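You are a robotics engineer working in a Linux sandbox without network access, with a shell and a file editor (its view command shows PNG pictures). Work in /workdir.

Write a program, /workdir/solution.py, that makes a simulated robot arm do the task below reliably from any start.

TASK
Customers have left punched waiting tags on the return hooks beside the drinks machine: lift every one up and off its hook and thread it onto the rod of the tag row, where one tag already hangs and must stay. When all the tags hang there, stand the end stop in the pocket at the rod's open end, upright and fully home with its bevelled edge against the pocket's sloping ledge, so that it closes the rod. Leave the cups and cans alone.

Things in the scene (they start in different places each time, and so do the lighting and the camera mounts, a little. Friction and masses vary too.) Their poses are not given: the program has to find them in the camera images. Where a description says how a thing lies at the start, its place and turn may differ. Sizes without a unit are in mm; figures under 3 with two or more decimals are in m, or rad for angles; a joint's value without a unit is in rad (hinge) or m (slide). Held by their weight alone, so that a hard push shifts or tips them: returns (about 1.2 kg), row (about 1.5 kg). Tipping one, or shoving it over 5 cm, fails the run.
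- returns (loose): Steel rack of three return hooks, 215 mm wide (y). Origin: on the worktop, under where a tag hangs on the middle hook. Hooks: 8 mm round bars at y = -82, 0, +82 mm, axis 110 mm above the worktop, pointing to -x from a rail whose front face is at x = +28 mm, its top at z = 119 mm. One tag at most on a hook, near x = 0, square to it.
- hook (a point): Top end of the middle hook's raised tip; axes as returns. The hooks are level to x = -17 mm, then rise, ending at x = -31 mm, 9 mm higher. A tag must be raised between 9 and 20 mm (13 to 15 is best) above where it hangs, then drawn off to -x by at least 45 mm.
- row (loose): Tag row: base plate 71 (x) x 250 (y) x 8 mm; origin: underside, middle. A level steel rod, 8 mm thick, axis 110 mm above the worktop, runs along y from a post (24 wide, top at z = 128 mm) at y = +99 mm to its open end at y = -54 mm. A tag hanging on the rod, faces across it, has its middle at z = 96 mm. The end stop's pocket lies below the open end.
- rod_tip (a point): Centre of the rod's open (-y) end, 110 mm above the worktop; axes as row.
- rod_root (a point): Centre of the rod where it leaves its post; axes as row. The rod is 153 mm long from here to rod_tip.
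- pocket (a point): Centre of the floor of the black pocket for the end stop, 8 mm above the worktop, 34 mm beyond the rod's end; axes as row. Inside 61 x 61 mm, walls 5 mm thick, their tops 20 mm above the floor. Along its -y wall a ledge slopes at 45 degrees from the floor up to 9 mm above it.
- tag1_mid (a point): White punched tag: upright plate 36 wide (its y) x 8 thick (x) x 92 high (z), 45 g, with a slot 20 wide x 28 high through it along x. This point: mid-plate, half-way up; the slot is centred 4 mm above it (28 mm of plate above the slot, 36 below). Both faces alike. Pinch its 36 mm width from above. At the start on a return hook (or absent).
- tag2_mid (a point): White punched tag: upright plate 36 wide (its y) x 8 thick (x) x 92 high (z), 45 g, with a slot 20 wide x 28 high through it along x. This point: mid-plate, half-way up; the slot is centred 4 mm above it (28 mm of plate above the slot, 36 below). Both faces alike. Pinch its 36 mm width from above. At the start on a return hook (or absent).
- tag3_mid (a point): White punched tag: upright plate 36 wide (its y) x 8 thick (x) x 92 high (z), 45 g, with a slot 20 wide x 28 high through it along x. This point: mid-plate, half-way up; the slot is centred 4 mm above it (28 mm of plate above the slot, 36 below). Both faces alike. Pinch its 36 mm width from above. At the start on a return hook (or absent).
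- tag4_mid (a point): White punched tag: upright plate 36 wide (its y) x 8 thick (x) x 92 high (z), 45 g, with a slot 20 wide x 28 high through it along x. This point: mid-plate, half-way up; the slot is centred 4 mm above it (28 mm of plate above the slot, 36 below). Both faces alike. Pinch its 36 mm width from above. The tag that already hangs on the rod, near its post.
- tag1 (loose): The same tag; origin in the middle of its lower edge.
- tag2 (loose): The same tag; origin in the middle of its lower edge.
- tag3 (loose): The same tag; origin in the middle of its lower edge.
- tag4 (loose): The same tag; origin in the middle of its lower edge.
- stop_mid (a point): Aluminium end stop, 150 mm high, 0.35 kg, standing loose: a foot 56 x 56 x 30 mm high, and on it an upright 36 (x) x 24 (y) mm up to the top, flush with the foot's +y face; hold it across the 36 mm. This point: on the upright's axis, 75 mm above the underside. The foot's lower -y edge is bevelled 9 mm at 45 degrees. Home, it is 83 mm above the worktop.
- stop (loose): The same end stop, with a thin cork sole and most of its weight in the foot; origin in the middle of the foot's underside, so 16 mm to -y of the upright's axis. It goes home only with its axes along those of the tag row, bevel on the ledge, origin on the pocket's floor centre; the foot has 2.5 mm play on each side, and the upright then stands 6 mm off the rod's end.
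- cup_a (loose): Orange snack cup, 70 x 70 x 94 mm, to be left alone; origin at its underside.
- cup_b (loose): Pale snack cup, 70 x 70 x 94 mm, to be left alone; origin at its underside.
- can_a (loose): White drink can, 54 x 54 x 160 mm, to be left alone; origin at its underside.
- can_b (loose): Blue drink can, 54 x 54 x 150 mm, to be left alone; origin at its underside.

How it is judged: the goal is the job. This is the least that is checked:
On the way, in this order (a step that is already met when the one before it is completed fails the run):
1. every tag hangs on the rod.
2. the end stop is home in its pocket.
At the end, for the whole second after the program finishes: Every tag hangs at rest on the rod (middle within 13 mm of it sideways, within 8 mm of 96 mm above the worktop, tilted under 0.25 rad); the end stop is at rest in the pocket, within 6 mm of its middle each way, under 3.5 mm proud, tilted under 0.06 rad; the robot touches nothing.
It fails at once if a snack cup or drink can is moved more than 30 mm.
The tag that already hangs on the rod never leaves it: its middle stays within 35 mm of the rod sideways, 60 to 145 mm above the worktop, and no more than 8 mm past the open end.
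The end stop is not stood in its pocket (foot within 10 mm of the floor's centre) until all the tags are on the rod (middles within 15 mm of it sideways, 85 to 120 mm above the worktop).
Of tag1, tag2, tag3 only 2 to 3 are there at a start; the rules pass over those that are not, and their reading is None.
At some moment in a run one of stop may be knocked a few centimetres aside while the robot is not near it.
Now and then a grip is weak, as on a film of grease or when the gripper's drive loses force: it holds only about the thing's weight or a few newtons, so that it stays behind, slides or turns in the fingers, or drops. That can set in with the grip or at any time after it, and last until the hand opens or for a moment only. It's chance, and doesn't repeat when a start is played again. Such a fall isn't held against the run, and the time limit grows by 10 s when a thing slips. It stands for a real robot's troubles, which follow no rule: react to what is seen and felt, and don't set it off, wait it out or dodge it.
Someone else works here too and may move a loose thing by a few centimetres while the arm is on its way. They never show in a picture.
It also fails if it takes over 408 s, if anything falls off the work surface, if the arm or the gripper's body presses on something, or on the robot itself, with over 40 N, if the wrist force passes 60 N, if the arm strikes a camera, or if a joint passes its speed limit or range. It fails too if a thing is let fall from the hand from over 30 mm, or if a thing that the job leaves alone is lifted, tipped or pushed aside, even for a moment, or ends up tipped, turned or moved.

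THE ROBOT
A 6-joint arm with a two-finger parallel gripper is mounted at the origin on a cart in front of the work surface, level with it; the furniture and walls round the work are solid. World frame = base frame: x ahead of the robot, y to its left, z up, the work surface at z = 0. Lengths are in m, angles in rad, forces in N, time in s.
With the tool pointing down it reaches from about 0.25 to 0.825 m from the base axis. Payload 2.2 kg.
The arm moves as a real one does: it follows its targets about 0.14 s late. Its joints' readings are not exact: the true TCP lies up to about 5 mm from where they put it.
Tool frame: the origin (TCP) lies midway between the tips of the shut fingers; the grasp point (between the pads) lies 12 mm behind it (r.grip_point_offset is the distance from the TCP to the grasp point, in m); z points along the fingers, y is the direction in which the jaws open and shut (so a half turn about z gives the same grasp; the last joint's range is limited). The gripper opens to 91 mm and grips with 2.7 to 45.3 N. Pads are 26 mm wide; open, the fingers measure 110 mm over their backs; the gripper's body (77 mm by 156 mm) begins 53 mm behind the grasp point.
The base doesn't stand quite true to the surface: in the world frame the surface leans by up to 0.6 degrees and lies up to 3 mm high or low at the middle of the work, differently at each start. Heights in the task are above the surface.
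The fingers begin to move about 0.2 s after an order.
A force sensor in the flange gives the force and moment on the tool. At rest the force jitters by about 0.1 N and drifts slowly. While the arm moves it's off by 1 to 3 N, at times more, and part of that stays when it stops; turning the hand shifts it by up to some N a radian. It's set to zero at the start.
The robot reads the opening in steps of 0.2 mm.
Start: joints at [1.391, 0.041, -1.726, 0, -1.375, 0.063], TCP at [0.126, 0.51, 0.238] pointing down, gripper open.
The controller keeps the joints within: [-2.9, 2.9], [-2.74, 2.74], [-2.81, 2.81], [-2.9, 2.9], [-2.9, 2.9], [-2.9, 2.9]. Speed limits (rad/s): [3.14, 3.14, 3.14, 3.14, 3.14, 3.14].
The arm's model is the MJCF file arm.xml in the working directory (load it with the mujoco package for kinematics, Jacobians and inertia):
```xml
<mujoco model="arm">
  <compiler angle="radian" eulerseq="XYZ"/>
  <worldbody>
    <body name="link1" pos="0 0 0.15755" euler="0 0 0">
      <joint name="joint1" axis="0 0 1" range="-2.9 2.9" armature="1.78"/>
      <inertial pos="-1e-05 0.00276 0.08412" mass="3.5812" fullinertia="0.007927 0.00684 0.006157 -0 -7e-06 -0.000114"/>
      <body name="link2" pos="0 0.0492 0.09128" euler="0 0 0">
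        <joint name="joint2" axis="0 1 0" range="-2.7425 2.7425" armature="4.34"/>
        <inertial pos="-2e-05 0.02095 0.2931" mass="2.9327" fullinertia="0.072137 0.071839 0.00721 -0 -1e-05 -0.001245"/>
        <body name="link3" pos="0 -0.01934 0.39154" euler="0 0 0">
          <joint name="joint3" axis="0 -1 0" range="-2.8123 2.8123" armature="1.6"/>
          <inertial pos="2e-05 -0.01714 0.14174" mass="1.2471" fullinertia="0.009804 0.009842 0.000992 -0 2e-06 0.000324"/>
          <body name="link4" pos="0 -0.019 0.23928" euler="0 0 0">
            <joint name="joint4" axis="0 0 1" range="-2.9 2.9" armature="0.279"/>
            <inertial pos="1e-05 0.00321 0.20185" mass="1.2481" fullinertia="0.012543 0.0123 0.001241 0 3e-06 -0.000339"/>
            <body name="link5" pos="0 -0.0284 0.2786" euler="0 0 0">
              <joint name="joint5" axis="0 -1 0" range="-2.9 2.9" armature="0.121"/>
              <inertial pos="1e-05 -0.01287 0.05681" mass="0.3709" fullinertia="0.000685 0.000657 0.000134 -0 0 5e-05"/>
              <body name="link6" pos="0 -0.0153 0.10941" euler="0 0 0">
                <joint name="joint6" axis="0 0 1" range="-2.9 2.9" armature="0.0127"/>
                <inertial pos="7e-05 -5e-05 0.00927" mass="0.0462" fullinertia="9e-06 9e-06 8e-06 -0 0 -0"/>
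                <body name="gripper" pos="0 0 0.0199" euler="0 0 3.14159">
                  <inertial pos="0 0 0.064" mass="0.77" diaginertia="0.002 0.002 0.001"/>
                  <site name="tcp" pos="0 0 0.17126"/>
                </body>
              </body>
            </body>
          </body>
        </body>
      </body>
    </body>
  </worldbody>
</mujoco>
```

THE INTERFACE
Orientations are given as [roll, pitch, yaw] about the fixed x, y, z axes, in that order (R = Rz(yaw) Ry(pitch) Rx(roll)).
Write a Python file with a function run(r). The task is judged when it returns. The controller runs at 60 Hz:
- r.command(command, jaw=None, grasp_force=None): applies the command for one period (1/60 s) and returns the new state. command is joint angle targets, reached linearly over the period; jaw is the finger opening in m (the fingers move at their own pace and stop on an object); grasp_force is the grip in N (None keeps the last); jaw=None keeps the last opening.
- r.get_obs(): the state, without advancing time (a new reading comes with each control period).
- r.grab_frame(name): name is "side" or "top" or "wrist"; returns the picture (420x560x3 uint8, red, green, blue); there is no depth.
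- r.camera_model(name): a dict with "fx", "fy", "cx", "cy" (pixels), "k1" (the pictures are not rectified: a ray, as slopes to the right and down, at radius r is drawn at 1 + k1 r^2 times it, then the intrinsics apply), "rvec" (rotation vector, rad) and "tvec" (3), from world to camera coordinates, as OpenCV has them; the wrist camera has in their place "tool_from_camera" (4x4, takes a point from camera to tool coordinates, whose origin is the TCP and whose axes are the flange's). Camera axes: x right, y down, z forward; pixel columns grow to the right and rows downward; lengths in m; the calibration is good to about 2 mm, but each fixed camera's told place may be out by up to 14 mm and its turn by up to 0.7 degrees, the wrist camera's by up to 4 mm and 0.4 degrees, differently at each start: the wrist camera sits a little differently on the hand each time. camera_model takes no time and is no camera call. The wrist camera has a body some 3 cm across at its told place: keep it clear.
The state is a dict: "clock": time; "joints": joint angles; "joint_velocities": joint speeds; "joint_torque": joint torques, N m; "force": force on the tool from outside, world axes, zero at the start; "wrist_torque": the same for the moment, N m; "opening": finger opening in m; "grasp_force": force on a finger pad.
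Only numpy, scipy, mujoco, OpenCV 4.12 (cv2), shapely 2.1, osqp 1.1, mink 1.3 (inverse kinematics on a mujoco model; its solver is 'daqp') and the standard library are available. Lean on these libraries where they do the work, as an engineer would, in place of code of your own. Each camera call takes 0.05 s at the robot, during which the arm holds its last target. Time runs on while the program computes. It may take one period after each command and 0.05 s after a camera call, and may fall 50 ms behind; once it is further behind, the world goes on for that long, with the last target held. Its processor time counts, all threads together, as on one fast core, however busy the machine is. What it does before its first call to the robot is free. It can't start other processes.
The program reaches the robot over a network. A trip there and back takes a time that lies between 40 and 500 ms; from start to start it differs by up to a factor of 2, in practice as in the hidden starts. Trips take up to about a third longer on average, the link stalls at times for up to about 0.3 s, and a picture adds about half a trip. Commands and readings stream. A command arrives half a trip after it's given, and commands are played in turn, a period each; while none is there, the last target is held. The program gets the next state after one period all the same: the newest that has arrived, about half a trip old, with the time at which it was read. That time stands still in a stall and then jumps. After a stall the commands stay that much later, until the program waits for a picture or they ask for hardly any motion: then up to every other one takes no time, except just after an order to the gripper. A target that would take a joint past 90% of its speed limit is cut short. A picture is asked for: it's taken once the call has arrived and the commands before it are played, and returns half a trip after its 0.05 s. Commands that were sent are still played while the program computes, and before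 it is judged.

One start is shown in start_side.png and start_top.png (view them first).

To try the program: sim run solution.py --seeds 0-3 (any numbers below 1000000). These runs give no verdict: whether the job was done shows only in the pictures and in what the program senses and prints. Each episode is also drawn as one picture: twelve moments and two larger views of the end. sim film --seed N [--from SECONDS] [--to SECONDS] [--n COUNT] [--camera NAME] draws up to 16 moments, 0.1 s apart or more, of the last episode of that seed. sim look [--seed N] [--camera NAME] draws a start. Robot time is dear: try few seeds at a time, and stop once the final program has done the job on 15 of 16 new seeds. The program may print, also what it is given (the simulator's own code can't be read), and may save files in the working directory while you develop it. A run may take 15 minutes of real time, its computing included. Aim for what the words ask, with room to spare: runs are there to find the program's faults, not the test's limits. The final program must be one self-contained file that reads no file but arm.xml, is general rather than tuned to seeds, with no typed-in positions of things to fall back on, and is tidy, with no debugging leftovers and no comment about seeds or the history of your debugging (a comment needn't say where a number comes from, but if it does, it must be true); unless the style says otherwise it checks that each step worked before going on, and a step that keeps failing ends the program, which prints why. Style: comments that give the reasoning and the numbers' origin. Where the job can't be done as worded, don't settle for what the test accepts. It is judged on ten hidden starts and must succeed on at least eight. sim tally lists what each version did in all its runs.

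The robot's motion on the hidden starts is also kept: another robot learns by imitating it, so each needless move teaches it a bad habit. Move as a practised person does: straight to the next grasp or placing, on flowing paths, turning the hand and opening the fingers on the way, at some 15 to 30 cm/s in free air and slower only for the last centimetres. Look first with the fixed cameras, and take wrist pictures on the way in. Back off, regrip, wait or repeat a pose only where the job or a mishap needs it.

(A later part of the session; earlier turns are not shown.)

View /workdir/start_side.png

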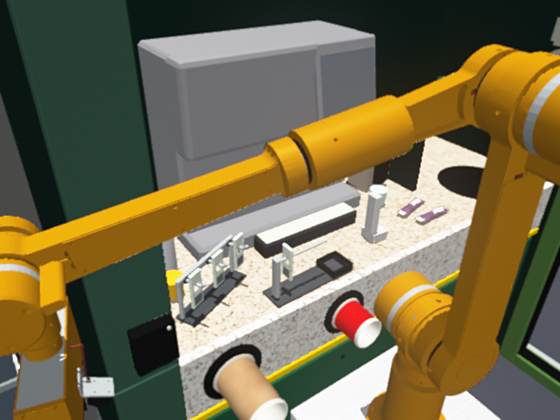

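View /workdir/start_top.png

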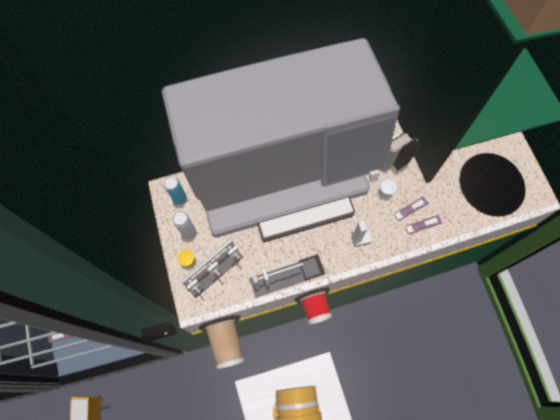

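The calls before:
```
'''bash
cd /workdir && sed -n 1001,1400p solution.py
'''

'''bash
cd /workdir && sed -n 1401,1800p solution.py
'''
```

```text
    jaw = np.clip(WIDTH + 2 * (jut + 0.005), TAG_JAW, WIDEST_JAW)
    return Grasp(backed(tool, depth + 0.08), approach, jaw, inv(grip), WIDTH, closed_at)


def scoop(tag, along, lean, spin=np.pi):
    """A grasp of a lying tag at a point along it, the hand leaning towards the tag's top end.

    With the default spin the camera is on the side of the tag's bottom end, and so sees its face.
    """
    # The fingers' lower corners, 13 mm off the tool's axis, stop 1.5 mm over the worktop.
    grip = (shift(0.0025 - 0.013 * abs(np.sin(lean)), 0, along)
            @ about_y(lean - np.pi / 2) @ about_z(spin) @ DOWN)
    tool = tag @ grip
    approach = [Via(shift(z=0.025) @ tool, BRISK, 0.3), Via(tool, SLOW)]
    return Grasp(shift(z=0.15) @ tool, approach, WIDTH + 0.014, inv(grip), WIDTH)


def clasp(stop, quarters, lean, pull):
    """A grasp of the stop's upright, the hand turned by quarter turns and leaning about its jaws.

    An odd number of turns takes it across the 36 mm. The hand comes from pull nearer the robot.
    """
    # Across the 24 mm one finger ends up over the rod, so it comes down less far.
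    width, depth = (WIDTH, 0.045) if quarters % 2 else (0.024, 0.036)
    # The upright's axis is 16 mm off the foot's; the hand leans about a point 15 mm up the pads.
    grip = (shift(0, 0.016, 0.15 - depth + 0.015) @ about_z(quarters * np.pi / 2)
            @ about_y(lean) @ shift(z=-0.015) @ DOWN)
    tool = stop @ grip
    # The stop may be moved while the hand is on its way, and a finger could then land on its top.
    # So the look comes last thing, with the fingers' corners (13 mm off the axis) 18 mm over it.
    over = backed(tool, (depth + 0.003 + 0.013 * abs(np.sin(lean))) / np.cos(lean) + 0.015)
    approach = [Via(over, BRISK, 0.2), Via(tool, GENTLE)]
    return Grasp(shift(-pull) @ over, approach, width + 0.03, inv(grip), width)


def drawing_out(grasp):
    """The vias that move the gripped stop 80 mm towards the robot, just off the worktop."""
    tool = grasp.approach[-1].pose
    return [Via(shift(x, 0, z) @ tool, speed, 0.2)
            for x, z, speed in ((-0.012, 0.006, SLOW), (-0.074, 0.006, GENTLE), (-0.08, 0.001, SLOW))]


# ---------------------------------------------------------------------------------------------
# The job
# ---------------------------------------------------------------------------------------------

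STOP_WEIGHT = 3.4  # N
# Grips in N, some 30 and 5 times the weights. They are no firmer because the guard acts a network
# trip late: a thing that lands on something must slide in the fingers, at about twice the grip.
TAG_FORCE, STOP_FORCE = 15, 18
GUARD = 7  # N: over twice the force sensor's usual error on the move
TRAVEL_Z = 0.19  # fingertips 3 cm over the tallest things, the cans and the stop
TAG_CARRY_Z = 0.158  # lower edge of a carried tag: 16 mm over the tops of hanging ones
STOP_CARRY_Z = 0.143  # underside of the carried stop: 2 cm over the empty rack
POCKET = shift(0, -0.088, 0.008)  # in the row's frame: 34 mm beyond the rod's end at y = -54 mm
POST_Y = 0.099
ENTRY_Y = -0.078  # a tag comes down here, its face 20 mm short of the rod's end
# Tags go 23 mm apart, so the fingers miss the one before. The first leaves the camera, 96 mm ahead
# of the fingers, over the row's own plate and so off the wall; the last is 22 mm from the end.
FIRST_Y, PITCH_Y, LAST_Y = 0.018, 0.023, -0.032
SLOT_MIDDLE = 0.014  # below the top of the slot
ASKEW = 0.17  # a tag tilted more than this is straightened; at 0.25 it no longer counts as hanging
NUDGED, FALLEN = 0.1, 0.16  # how far to search for a thing that was moved, or that was dropped
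TRIES = 5  # a dropped tag may use three: lose it, turn it round, pick it up


def drawn_in(tool, by):
    """The tool drawn away from the machine or the wall, whichever is nearer."""
    x, y = tool[:2, 3]
    return (shift(x=-by) if BACK_X - x < WALL_Y - y else shift(y=-by)) @ tool


def raised(tag, x=0.0, y=0.0):
    """A tag's pose lifted to the carrying height, and moved sideways."""
    lowest = apply(tag, grid((-0.004, 0.004), (-WIDTH / 2, WIDTH / 2), [-0.064]))[:, 2].min()
    return shift(x, y, TAG_CARRY_Z - lowest) @ tag


def least_first(*choices):
    """Every combination of some angles, those that turn the hand least first."""
    return sorted(product(*choices), key=lambda angles: np.abs(angles).sum())


class Job:
    def __init__(self, r):
        self.kinematics = Kinematics()
        self.arm = Arm(r, self.kinematics)
        top, side = (fixed_view(r.grab_frame(name), r.camera_model(name)) for name in ("top", "side"))
        self.wrist = r.camera_model("wrist")
        self.mount = calibrate_wrist(r.grab_frame("wrist"), self.wrist, self.arm.state["opening"])

        fits = find_things(top, side)
        for name, fit in zip(("rack", "row", "end stop"), fits):
            if fit.support < 0.35:  # in view they give 0.55 and more
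                raise Failure(f"the top camera does not show the {name}")
        self.rack, self.row, self.stop = (fit.pose for fit in fits)
        self.top_error = None  # how far the top camera misplaces things, once that is known

        # Tags on hooks, in the rack's frame. Every hook counts as taken until the wrist camera has
        # seen it empty, but the one that looks emptiest from above is not gone to first.
        self.waiting = {hook: hanging(inv(self.rack) @ self.hook_frame(hook)) for hook in HOOKS}
        moves = grid(either_side(0.009, 0.003), either_side(0.003, 0.003), [0])
        self.doubtful = min(HOOKS, key=lambda hook: top.scan(
            Thing(TAG, self.rack @ self.waiting[hook]), moves, 1, [Thing(RACK, self.rack)]).max())
        self.last_hook = None  # where the latest tag came from
        self.held_support = None  # how well the held thing showed in the latest look

        # Tags on the rod, in the row's frame. The one near the post is too small in the top picture,
        # so the wrist camera seeks it along the rod, about 30 mm from the post.
        self.hung = [hanging(inv(self.row) @ self.rod_frame(POST_Y - 0.03))]

        # The vias that lead out of where the hand now is: at first, round the wall's corner.
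        corner = pose((FRONT_X - 0.11, WALL_Y - 0.11, TRAVEL_Z + 0.03), (0, 0, 0.4)) @ DOWN
        self.way_out = [Via(corner, FAST, 1.2)]

    # --- Where things are -------------------------------------------------------------------

    def hook_frame(self, hook):
        """On a hook's axis where its tag hangs, x towards the rail."""
        return self.rack @ shift(0, hook * MM, BAR_Z)

    def rod_frame(self, y):
        """On the rod's axis, x towards the post."""
        return self.row @ shift(0, y, BAR_Z) @ about_z(np.pi / 2)

    def along_rod(self, T):
        return (inv(self.row) @ T)[1, 3]

    def next_y(self):
        """Where on the rod the next tag is to hang."""
        return np.clip(min(T[1, 3] for T in self.hung) - PITCH_Y, LAST_Y, FIRST_Y)

    def on_worktop(self, T):
        """The place under a pose. The worktop leans, so its height is the nearer fixture's."""
        nearer = min(self.rack, self.row, key=lambda fixture: distance(fixture, T))
        return shift(*T[:2, 3], nearer[2, 3])

    def rack_things(self, without=None):
        tags = (self.rack @ T for hook, T in self.waiting.items() if hook != without)
        return [Thing(RACK, self.rack), *(Thing(TAG, T) for T in tags)]

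    def row_things(self, without=None):
        tags = (self.row @ T for i, T in enumerate(self.hung) if i != without)
        return [Thing(ROW, self.row), *(Thing(TAG, T) for T in tags)]

    def all_things(self):
        return [*self.rack_things(), *self.row_things(), Thing(STOP, self.stop)]

    # --- Looking ----------------------------------------------------------------------------

    def look(self, near=()):
        """A wrist view and what the hand hides in it. Also measures how the held thing sits.

        near names the things right beside the held one, which make the view a close-up.
        """
        arm = self.arm
        picture, tool = arm.picture()
        view = View(picture, self.wrist, tool @ self.mount, last_row=350)  # the body fills the rest
        hand = fingers(tool, arm.state["opening"])
        if arm.held:
            shape, T = arm.held
            earlier = self.held_support if near else None
            fit = find_held(view, tool, Thing(shape, tool @ T), [*hand, *near], earlier)
            self.held_support = fit.support
            if fit.support > PLAUSIBLE:
                arm.held = Thing(shape, inv(tool) @ fit.pose)
            hand.append(Thing(shape, tool @ arm.held.pose))
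        return view, hand

    def look_closely(self):
        """The pose of the held thing down at the row. If the row has gone, the hand backs out."""
        view, hand = self.look(self.row_things())
        try:
            self.see_row(view, hand, close_up=True)
        except Mishap:
            self.arm.retrace()
            raise
        return hand[-1].pose

    def look_down_on(self, T):
        """Look at a place with the hand upright and high, for a view some 0.5 m across."""
        self.way_out = self.way_out or self.rising()
        yaw = to_coordinates(self.arm.tool)[3]
        self.travel(self.with_room(to_pose((*T[:2, 3], TRAVEL_Z + 0.04, yaw, 0, 0))), TAG_JAW)
        return self.look()

    def sight(self, view, name, thing, others, close_up=False):
        """The pose of the rack or the row, which somebody may have moved by some centimetres.

        A close-up follows a look of a moment before and shows less, so it only adjusts that one.
        """
        fit = settle(view, thing, JUST_SEEN if close_up else STANDING, others)
        if fit.support < (0.5 if close_up else 0.8):
            fit = best_of([fit, find_standing(view, thing, others, NUDGED, 0.4, 0.08)])
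        if fit.support < PLAUSIBLE:
            raise Mishap(f"the wrist camera does not show the {name}")
        return fit.pose

    def see_rack(self, view, hand):
        """Update the rack's pose and which of the hooks in view hold a tag."""
        before = self.rack
        self.rack = self.sight(view, "rack", Thing(RACK, before), hand + self.rack_things()[1:])
        if self.top_error is None:
            self.top_error = pose(self.rack[:3, 3] - before[:3, 3])
            self.row, self.stop = self.top_error @ self.row, self.top_error @ self.stop
        for hook in HOOKS:
            frame = self.hook_frame(hook)
            x, _, z = apply(view.from_world, frame[:3, 3])
            if abs(x) < 0.55 * z:  # well inside the picture, whose edge is at a slope of 0.75
                fit = find_hanging(view, frame, [*hand, Thing(RACK, self.rack)], 0.02)
                self.waiting.pop(hook, None)
                if fit.support > 0.48:  # midway: empty hooks give up to 0.37, tags 0.59 and more
                    self.waiting[hook] = inv(self.rack) @ fit.pose
                if hook == self.doubtful:
                    self.doubtful = None

    def see_row(self, view, hand, close_up=False):
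        row, *tags = self.row_things()
        self.row = self.sight(view, "row", row, hand + tags, close_up)

    def see_hung(self, view, hand):
        """Update the tags on the rod that are in view; returns how well each shows."""
        supports = []
        for i, T in enumerate(self.hung):
            others = hand + self.row_things(without=i)
            fit = find_hanging(view, self.rod_frame(T[1, 3]), others, PITCH_Y / 2 if i else 0.022)
            if fit.support > CONVINCING:
                self.hung[i] = inv(self.row) @ fit.pose
            supports.append(fit.support)
        return supports

    def see_stop(self, view, hand, span=NUDGED):
        """Find the stop, which may have been knocked aside and turned, or be in the pocket."""
        home, others = self.row @ POCKET, hand + self.rack_things() + self.row_things()
        fits = []
        if distance(self.stop, home) < 0.06:
            fit = settle(view, Thing(STOP, home), (0.003, 0.003, 0.002, 0.02, 0.02, 0.04), others)
            if fit.support > 0.7:  # home it gives 0.75 and more; perched on the rim, under 0.6
                self.stop = fit.pose
                return
            fits.append(find_in_pocket(view, home, others))
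        guess = self.on_worktop(self.stop) @ about_z(yaw_of(self.stop))
        fit = best_of([*fits, find_stop(view, guess, others, span)])
        # Any square corner resembles its foot. True sightings give at least 0.7 and about 13.
        if fit.support < 0.6 or fit.evidence < 10:
            self.arm.lost = Thing(STOP, self.stop)
            raise Mishap("the wrist camera does not show the end stop standing")
        self.stop = fit.pose

    # --- Getting about ----------------------------------------------------------------------

    def gap(self, poses, opening=WIDTH, things=()):
        return self.kinematics.clearance(poses, opening, things)

    def grasp_gap(self, grasp, things):
        near, at = (via.pose for via in grasp.approach)
        descent = [between(A, B, share) for A, B in ((grasp.hover, near), (near, at))
                   for share in (0, 0.25, 0.5, 0.75)]
        return self.gap([*descent, at], grasp.jaw, things)

    def with_room(self, T):
        """A pose in free air, drawn in if it is too near the machine or the wall."""
        return roomiest((drawn_in(T, by) for by in (0, 0.01, 0.02, 0.04, 0.07, 0.11)),
                        lambda T: self.gap([T], self.arm.jaw), "get by")

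    def rising(self):
        """The way out for an open hand: back along the fingers, then up to travelling height."""
        clear = backed(self.arm.tool, 0.05)  # the deepest grip is 45 mm
        return [Via(clear, BRISK, 0.3), Via(at_height(clear, max(TRAVEL_Z, clear[2, 3])), BRISK, 0.4)]

    def travel(self, goal, jaw=None):
        """Leave by the way out and go to the goal in one sweep, bowed if the room asks for it."""
        arm, way_out, opening = self.arm, self.way_out, jaw or self.arm.jaw
        leaving = [arm.tool, *(via.pose for via in way_out)]

        def bowed(by, shares):
            middle = (drawn_in(between(leaving[-1], goal, share), by) for share in shares)
            return [*way_out, *(Via(T, FAST, 0.7) for T in middle), Via(goal)]

        def gap(vias):
            return self.kinematics.clearance(blended_path(arm.tool, vias, 12), opening, (), arm.target)

        # Where room is scarcest the hand draws in before it starts to turn.
        bows = [(0, ()), *product((0.025, 0.05, 0.09), ((0.2, 0.8), (0, 0.8), (0, 1)))]
        least = min(MM, self.gap(leaving, opening) - 2 * MM)  # however tight it is, it has to leave
        vias = roomiest((bowed(*bow) for bow in bows), gap, "travel", least)
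        self.way_out = []
        arm.move(*vias, jaw=jaw)

    def take_hold(self, grasp, shape, force, guard=GUARD):
        """Go down to a grasp and close on the thing.

        The look may have changed the grasp so much that the straight way to it brushes the
        furniture, or that the hand's turn alone would trip the guard. Then it travels there first.
        """
        arm, first = self.arm, grasp.approach[0]
        room = self.gap([arm.tool, first.pose], grasp.jaw)
        if (angle_between(arm.tool, first.pose) > 0.8
                or self.gap(blended_path(arm.tool, [first], 20), grasp.jaw) < room - MM):
            self.travel(grasp.hover, grasp.jaw)
        if grasp.closed_at is None:
            arm.move(*grasp.approach, jaw=grasp.jaw, grip=force, guard=guard)
        else:
            arm.move(*grasp.approach, jaw=grasp.jaw, guard=guard)
            arm.close_while_moving(grasp.closed_at, force)
        if not arm.has_gripped(grasp.width):
            opening, pressing = arm.state["opening"], arm.state["grasp_force"]
            arm.release(grasp.jaw)
            self.way_out = [Via(grasp.approach[0].pose, GENTLE, 0.3), Via(grasp.hover, BRISK, 0.3)]
            raise Mishap(f"the fingers stopped {opening / MM:.1f} mm apart, pressing {pressing:.1f} N")
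        arm.held, arm.lost = Thing(shape, grasp.held), None

    # --- Tags -------------------------------------------------------------------------------

    def plan_unhooking(self, hook):
        """The grasp of the tag on a hook, and the vias that take it off.

        The hand comes from straight above where it can. Next to the wall its 156 mm body has no
        room, so it is rolled about the hook; under the machine it leans back.
        """
        frame, tag = self.hook_frame(hook), self.rack @ self.waiting[hook]
        x, things = (inv(frame) @ tag)[0, 3], self.rack_things(without=hook)

        def option(roll, lean, further):
            grasp = pinch(frame, tag, roll, lean)
            grip = inv(grasp.held)
            # The slot is centred half-way up the hook's 9 mm rise: a lift of 14.5 mm. Drawing it
            # off by 48 mm may bring the hand nearer the wall, so it may have to roll further.
            lifted, drawn = (frame @ shift(along, 0, 0.0045) @ about_x(turn) @ shift(z=SLOT_MIDDLE)
                             for along, turn in ((x, roll), (min(x, 0) - 0.048, roll + further)))
            up = raised(drawn, y=-0.08 * (roll + further))  # a rolled hand rises away from the wall
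            return grasp, [Via(lifted @ grip, SLOW, 0.25), Via(drawn @ grip, GENTLE, 0.25),
                           Via(up @ grip, BRISK, 0.45)]

        def gap(plan):
            grasp, away = plan
            return min(self.grasp_gap(grasp, things),
                       self.gap([via.pose for via in away], WIDTH, things))

        angles = least_first(np.arange(8) / 10, (0, 0.15, 0.3, -0.15), (0, 0.1, 0.2))
        return roomiest((option(*a) for a in angles), gap, "unhook a tag")

    def unhook(self, hook):
        """Take hold of the tag on a hook, if the look from above bears out that it is there."""
        grasp, _ = self.plan_unhooking(hook)
        self.travel(grasp.hover, grasp.jaw)
        self.see_rack(*self.look())
        if hook in self.waiting:
            grasp, away = self.plan_unhooking(hook)
            self.take_hold(grasp, TAG, TAG_FORCE)
            del self.waiting[hook]
            self.way_out, self.last_hook = away, hook

    def letting_go(self, y, slant=0.0):
        """The tool's pose for hanging the held tag: 2.5 mm high, the doubt in the height."""
        return shift(z=0.0025) @ hanging(self.rod_frame(y)) @ about_y(slant) @ inv(self.arm.held.pose)

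    def plan_threading(self, y):
        """The pose to look from, the vias from there along the rod to y, and the tag's slant.

        To clear the machine's panel the hand rolls about the rod while it is over the open end.
        To clear the wall or a neighbour it leans along the rod, which slants the tag; a slant of
        0.45 still leaves the rod 7 mm of play each way in the slot.
        """
        grip, things = inv(self.arm.held.pose), self.all_things()

        def option(roll, slant):
            entry, end = (self.rod_frame(along) @ about_x(turn) @ about_y(slant) @ shift(z=SLOT_MIDDLE)
                          for along, turn in ((ENTRY_Y, roll), (y, 0)))
            vias = [Via(entry @ grip, BRISK, 0.35), Via(end @ grip, GENTLE, 0.3)]
            return raised(entry, x=0.1 * roll) @ grip, vias, slant

        def gap(plan):
            over, (entry, end), slant = plan
            return self.gap([over, between(over, entry.pose, 0.6), entry.pose, end.pose,
                             self.letting_go(y, slant)], WIDTH, things)

        angles = least_first((0, -0.1, -0.2, -0.3), (0, -0.05, -0.1, -0.2, 0.15, 0.3, 0.45))
        return roomiest((option(*a) for a in angles), gap, "thread a tag")

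    def thread(self):
        """Carry the held tag to the rod, slide it on, check that the rod is through, and hang it."""
        arm, y = self.arm, self.next_y()
        self.travel(self.plan_threading(y)[0])
        view, hand = self.look()
        self.see_row(view, hand)
        self.see_hung(view, hand)
        over, vias, slant = self.plan_threading(y)
        if angle_between(over, arm.tool) > 0.2:  # it has turned in the fingers: right it up here
            vias = [Via(over, BRISK, 0.4), *vias]
        arm.move(*vias, Via(self.letting_go(y, slant), SLOW), guard=GUARD)

        rod = inv(self.look_closely()) @ self.rod_frame(y)
        aside, up = (rod[:3, 3] - rod[:3, 0] * rod[0, 3] / rod[0, 0])[1:]  # where it meets the plate
        if not (abs(aside) < 0.009 and -0.027 < up < 0.002):  # the slot is 20 x 28 mm
            arm.retrace()
            raise Mishap("the rod is not through the tag's slot")
        # A tag let go 2 mm off centre can swing, slide into a corner of its slot and stay askew.
        aside, high = (inv(self.rod_frame(y)) @ arm.tool @ arm.held.pose)[1:3, 3] - (0, BAR_RADIUS)
        if abs(aside) > 0.001 or high > 0.005:
```

```text
            arm.move(Via(self.letting_go(y, slant), SLOW))
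            arm.wait(0.15)  # the arm's lag
        self.let_hang(y)

    def let_hang(self, y):
        self.hung.append(hanging(inv(self.row) @ self.rod_frame(y)))
        self.arm.release(WIDTH + 0.01)  # a narrow gap, so that the fingers check any swing
        self.way_out = self.rising()

    def move_tag(self):
        if self.arm.lost:
            self.recover_tag()
        elif self.waiting and not self.arm.held:
            # From right to left, because a rolled hand needs its right side free.
            self.unhook(min(self.waiting, key=lambda hook: (hook == self.doubtful, hook)))
        if self.arm.held:
            self.thread()

    def check_row(self):
        """Look at the tags on the way up from the last one. One that is askew counts as lost."""
        if self.arm.lost:
            self.move_tag()
        last = self.rod_frame(min(T[1, 3] for T in self.hung))
        del self.way_out[1:]  # the rest of the way up is the way to the look
        self.travel(self.with_room(at_height(last, TRAVEL_Z) @ DOWN))
        view, hand = self.look()
        self.see_row(view, hand)
        for i, support in enumerate(self.see_hung(view, hand)):
            unseen = i > 0 and support < PLAUSIBLE  # the tag by the post may be outside the picture
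            if unseen or (support > CONVINCING and tilt_of(self.hung[i]) > ASKEW):
                self.arm.lost = Thing(TAG, self.row @ self.hung.pop(i))
                raise Mishap("a tag does not hang as it should")

    # --- Tags that got away -----------------------------------------------------------------

    def recover_tag(self):
        """Find a tag that has slipped from the fingers: on its hook, on the rod or lying."""
        T, hook = self.arm.lost.pose, self.last_hook
        if distance(T, self.hook_frame(hook)) < 0.1:  # it is only missed once the hand has moved on
            self.way_out = self.way_out or self.rising()
            self.waiting[hook] = hanging(inv(self.rack) @ self.hook_frame(hook))
            self.unhook(hook)
            if self.arm.held:
                return

        view, hand = self.look_down_on(T)
        frame = self.rod_frame(self.along_rod(T))
        if distance(T, frame) < 0.03 and ENTRY_Y < self.along_rod(T) < POST_Y:
            self.see_row(view, hand)
            # In short stretches, so that the tags already counted (any within 6 mm) do not mask it.
            fits = (find_hanging(view, frame @ shift(offset), hand + self.row_things(), 0.008)
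                    for offset in either_side(0.032, 0.016))
            fits = [fit for fit in fits if fit.support > CONVINCING
                    and min(abs(other[1, 3] - self.along_rod(fit.pose)) for other in self.hung) > 0.006]
            if fits:  # a neighbour's edges can mimic a tag, so each 20 mm away costs 0.1 of support
                self.rehang(max(fits, key=lambda fit: fit.support - 5 * distance(fit.pose, frame)).pose)
                return
        self.pick_up(self.see_lying(view, FALLEN))

    def rehang(self, tag):
        """Take charge of a tag found on the rod: straighten it and slide it on, where needed."""
        arm, y = self.arm, self.along_rod(tag)
        here, short = self.rod_frame(y), y < self.next_y() - 0.005
        if tilt_of(tag) < ASKEW and not short:
            self.hung.append(inv(self.row) @ tag)
            arm.lost = None
            return
        grasp = roomiest((pinch(here, tag, 0, lean) for lean in (0, 0.1, 0.2, 0.3)),
                         lambda grasp: self.grasp_gap(grasp, self.row_things()),
                         "reach a tag on the rod")
        self.travel(grasp.hover, grasp.jaw)
        self.take_hold(grasp, TAG, TAG_FORCE)
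        if short:
            y = self.next_y()
            slide = (T @ shift(z=0.008) @ inv(grasp.held) for T in (here, self.rod_frame(y)))
            arm.move(*(Via(T, SLOW, 0.2) for T in slide), Via(self.letting_go(y), SLOW), guard=GUARD)
            arm.wait(0.15)  # the arm's lag
        self.let_hang(y)

    def see_lying(self, view, span):
        """The pose of the lost tag on the worktop."""
        T = self.arm.lost.pose
        fit = find_lying(view, self.on_worktop(T), span)
        if fit.support < CONVINCING:
            # The next look is from over the middle of the worktop, further the way it was carried.
            y = T[1, 3] + np.copysign(FALLEN / 2, self.row[1, 3] - self.rack[1, 3])
            self.arm.lost = Thing(TAG, shift(FRONT_X + 0.1, min(y, WALL_Y - 0.1)))
            raise Mishap("the dropped tag is not in sight")
        self.arm.lost = Thing(TAG, fit.pose)
        return fit.pose

    def plan_picking_up(self, tag):
        """A grasp of a lying tag, and None or else where to lay it down again.

        To be threaded it is taken by its top end, the hand leaning towards that end: the rest of
        the quarter turn is then how far the hand must lean at the rod. If there is no room for
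        that, it is first laid down near the front edge, its top end towards the robot.
        """
        things = self.all_things()
        top, middle, bottom = 0.008, -0.018, -0.05  # places along the tag, from the top of its slot

        def choose(options):
            return roomiest((scoop(tag, along, lean, spin) for lean, along, spin in options),
                            lambda grasp: self.grasp_gap(grasp, things), "pick up the dropped tag")

        try:
            return choose(product((0.75, 0.6, 0.45), [top], [np.pi])), None
        except NoRoom:
            grasp = choose(product((0, 0.2, -0.2, 0.4, -0.4, 0.7), (middle, top, bottom), (np.pi, 0)))

        def gap(place):
            """Room to lay it there and take it again; fingers at its bottom stand in for that end."""
            ends = (scoop(place, along, 0.6).approach[-1].pose for along in (top, bottom))
            return min(self.gap([T], grasp.jaw, things) for T in (place @ inv(grasp.held), *ends))

        spots = grid(FRONT_X + np.array([0.022, 0.055, 0.09]), tag[1, 3] + either_side(0.32, 0.04))
        places = [lying(shift(*spot, self.row[2, 3]) @ about_z(np.pi + turn))
                  for spot, turn in product(spots, (0, 0.5, -0.5))]
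        places.sort(key=lambda T: distance(T, tag))
        return grasp, roomiest(places, gap, "lay the dropped tag down again")

    def pick_up(self, tag):
        """Take a lying tag, ready for threading, or turn it so that the next try can."""
        arm, guard = self.arm, 3 * GUARD  # the fingertips may touch the worktop
        grasp, _ = self.plan_picking_up(tag)
        self.travel(grasp.hover, grasp.jaw)
        grasp, place = self.plan_picking_up(self.see_lying(self.look()[0], 0.03))
        self.take_hold(grasp, TAG, TAG_FORCE, guard)
        clear = grasp.approach[0].pose
        self.way_out = [Via(clear, GENTLE, 0.4), Via(at_height(clear, TRAVEL_Z + 0.04), BRISK)]
        if place is not None:
            down = shift(z=0.003) @ place @ inv(grasp.held)
            self.travel(at_height(down, TRAVEL_Z))
            arm.move(Via(shift(z=0.025) @ down, BRISK, 0.3), Via(down, SLOW), guard=guard)
            arm.release(grasp.jaw)
            arm.lost = Thing(TAG, place)
            self.way_out = [Via(at_height(down, TRAVEL_Z), BRISK)]
            raise Mishap("the dropped tag had to be turned round first")

    # --- The end stop -----------------------------------------------------------------------

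    def over_row(self, held):
        """Tool poses for looking at the row with the stop held so, the best first."""
        # With the camera behind it the stop would hide the row, so then the look is from beside it.
        inward = np.sign(FRONT_X + 0.1 - self.row[0, 3])
        behind = inv(held)[1, 0] < -0.5
        offsets = (0.055 * inward, -0.055, -0.08) if behind else (0, -0.02, -0.04, -0.06, -0.09)
        return [self.row @ shift(x, POCKET[1, 3] - 0.03, STOP_CARRY_Z) @ inv(held) for x in offsets]

    def plan_stop(self):
        """A grasp of the stop that also suits the pocket, and the via that lifts it.

        Under the machine's panel the hand must lean away. It can only lean about the axis of its
        jaws, so it may have to take the upright across the 24 mm rather than the 36. If no grasp
        suits both places there is no via, and the grasp only serves to draw the stop out.
        """
        home, things = self.row @ POCKET, self.rack_things() + self.row_things()

        def option(quarters, lean, pull):
            grasp = clasp(self.stop, quarters, lean, pull / 2)
            tool = grasp.approach[-1].pose
            # It leaves the way it came, and by pull towards the robot.
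            up = shift(-pull) @ backed(tool, (STOP_CARRY_Z - self.stop[2, 3]) / -tool[2, 2])
            return grasp, Via(up, BRISK, 0.5)

        def turning(quarters):
            grasp = clasp(self.stop, quarters, 0, 0)
            stages = self.arm.tool, grasp.hover, home @ inv(grasp.held)
            return np.abs(np.diff([to_coordinates(T)[3] for T in stages])).sum()

        def effort(choice):
            """In radians of the hand's turning; the weights only rank what is worse than that."""
            quarters, lean, pull = choice
            narrow = quarters % 2 == 0
            # With the camera on the rod's side the foot is hidden by the tags if the hand leans
            # that way, and more and more by the upright if it leans the other.
            hidden = (quarters == 1) * (1 if lean > 0 else -lean)
            slope = abs(self.stop[2, int(narrow)])  # of the jaws' axis, if the stop stands tilted
            return turns[quarters] + 10 * abs(lean) + 20 * pull + 20 * (narrow + hidden) + 150 * slope

        def gap(plan):
            grasp, up = plan
            tool, placed = grasp.approach[-1].pose, home @ inv(grasp.held)
            lifting = [between(tool, up.pose, share) for share in np.linspace(0.2, 1, 5)]
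            return min(self.grasp_gap(grasp, things),
                       self.kinematics.clearance(lifting, grasp.width, things, carried=grasp.held),
                       max(self.gap([T]) for T in self.over_row(grasp.held)),
                       self.gap([backed(placed, 0.05), placed], grasp.width + 0.01, things))

        def drawing_gap(grasp):
            """The stop itself counts only where it ends up: it may start against the drip tray."""
            way = [via.pose for via in drawing_out(grasp)]
            return min(self.grasp_gap(grasp, things),
                       self.gap([*way, backed(way[-1], 0.05)], grasp.jaw, things),
                       self.kinematics.clearance(way[-1:], grasp.width, things, carried=grasp.held))

        turns = [turning(quarters) for quarters in range(4)]
        choices = sorted(product(range(4), either_side(0.6, 0.2), (0, 0.04, 0.08)), key=effort)
        plans = (option(*choice) for choice in choices)
        if self.stop[0, 3] < FRONT_X + 0.14:  # drawn out from here it would end too near the edge
            return roomiest(plans, gap, "pick up the end stop")
        try:
            return roomiest(plans, gap, "pick up the end stop", least=ROOMY / 2)
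        except NoRoom:
            choices = sorted(product(range(4), either_side(1, 0.2), [0.04]), key=effort)
            grasps = (option(*choice)[0] for choice in choices)
            return roomiest(grasps, drawing_gap, "reach the end stop"), None

    def take_stop(self):
        grasp, up = self.plan_stop()
        self.travel(grasp.hover, grasp.jaw)
        if not self.arm.lost:  # otherwise it has just been looked for, and found
            self.see_stop(*self.look())
            grasp, up = self.plan_stop()
        self.take_hold(grasp, STOP, STOP_FORCE)
        if up is None:
            arm = self.arm
            arm.move(*drawing_out(grasp), guard=GUARD + STOP_WEIGHT)
            self.stop = arm.tool @ grasp.held
            arm.release(grasp.jaw)
            self.way_out = self.rising()
            raise Mishap("the end stop had to be drawn away from the machine first")
        self.way_out = [up]

    def seat_stop(self):
        """Carry the held stop to the pocket, line it up just over the rim and lower it home."""
        arm = self.arm

        def over_pocket(x=0.0, y=0.0, z=0.0):
            return self.row @ POCKET @ shift(x, y, z) @ inv(arm.held.pose)

        self.travel(roomiest(self.over_row(arm.held.pose), lambda T: self.gap([T]),
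                             "bring the end stop to the row"))
        self.see_row(*self.look())
        # It passes the rod's end 20 mm off and stops 8 mm over the rim, which is 20 mm high.
        arm.move(Via(self.with_room(over_pocket(0, -0.014, 0.09)), BRISK, 0.4),
                 Via(over_pocket(0, -0.001, 0.028), GENTLE), guard=GUARD)
        self.stop = self.look_closely()
        # It is centred before it reaches the rim. Setting it down takes its weight off the wrist.
        arm.move(Via(over_pocket(z=0.024), 0.03, 0.2), Via(over_pocket(z=0.002), 0.04),
                 guard=GUARD + STOP_WEIGHT)
        self.stop = self.look_closely()
        if not self.stop_within(0.007, 0.15):  # deep enough in the pocket to settle by itself
            arm.retrace()
            raise Mishap("the end stop did not go into its pocket")

        arm.release(arm.jaw + 0.01)
        arm.move(self.rising()[0], Via(self.with_room(backed(arm.tool, 0.08)), BRISK))
        arm.lost = Thing(STOP, self.stop)  # until it is seen to be home
        view, hand = self.look()
        self.see_row(view, [*hand, arm.lost], close_up=True)
        self.see_stop(view, hand)

    def stop_within(self, proud, tilt):
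        """Whether the stop is in its pocket the right way round, at most so proud and so tilted."""
        T = inv(self.row @ POCKET) @ self.stop
        return (np.abs(T[:2, 3]).max() < 0.006 and abs(yaw_of(T)) < 0.3
                and T[2, 3] < proud and tilt_of(T) < tilt)

    def place_stop(self):
        # Seen from above, a stop that is home may read 3 mm proud. One that truly is proud must
        # rest on the ledge or the rim, and so shows by its tilt, for which 0.06 is the task's limit.
        arm, home = self.arm, (0.005, 0.06)
        if arm.lost:
            T = arm.lost.pose
            self.stop = self.on_worktop(T) @ about_z(yaw_of(T))
            self.see_stop(*self.look_down_on(T), FALLEN)
            if self.stop_within(*home):
                return
        if not arm.held:
            self.take_stop()
        self.seat_stop()
        if not self.stop_within(*home):
            raise Mishap("the end stop is not fully home")

    # --- The whole --------------------------------------------------------------------------

    def run(self):
        while self.waiting:
            keep_trying("move a tag to the rod", self.move_tag)
        if len(self.hung) < 3:
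            raise Failure("found fewer tags on the hooks than the two there must be")
        keep_trying("get the tags to hang straight", self.check_row)
        keep_trying("stand the end stop in its pocket", self.place_stop)
        stop = inv(self.row @ POCKET) @ self.stop
        print(f"Done: {len(self.hung)} tags hang on the rod, tilted by at most "
              f"{max(map(tilt_of, self.hung)):.2f} rad; the end stop reads {stop[2, 3] / MM:.1f} mm "
              f"proud and {tilt_of(stop):.3f} rad tilted.")


def keep_trying(what, step):
    """Repeat a step after each mishap. A step starts from whatever state the last try left."""
    for _ in range(TRIES):
        try:
            step()
            return
        except Mishap as mishap:
            print(f"While trying to {what}: {mishap}")
    raise Failure(f"could not {what} in {TRIES} tries")


def run(r):
    try:
        Job(r).run()
    except Failure as why:
        print("Stopped:", why)
```

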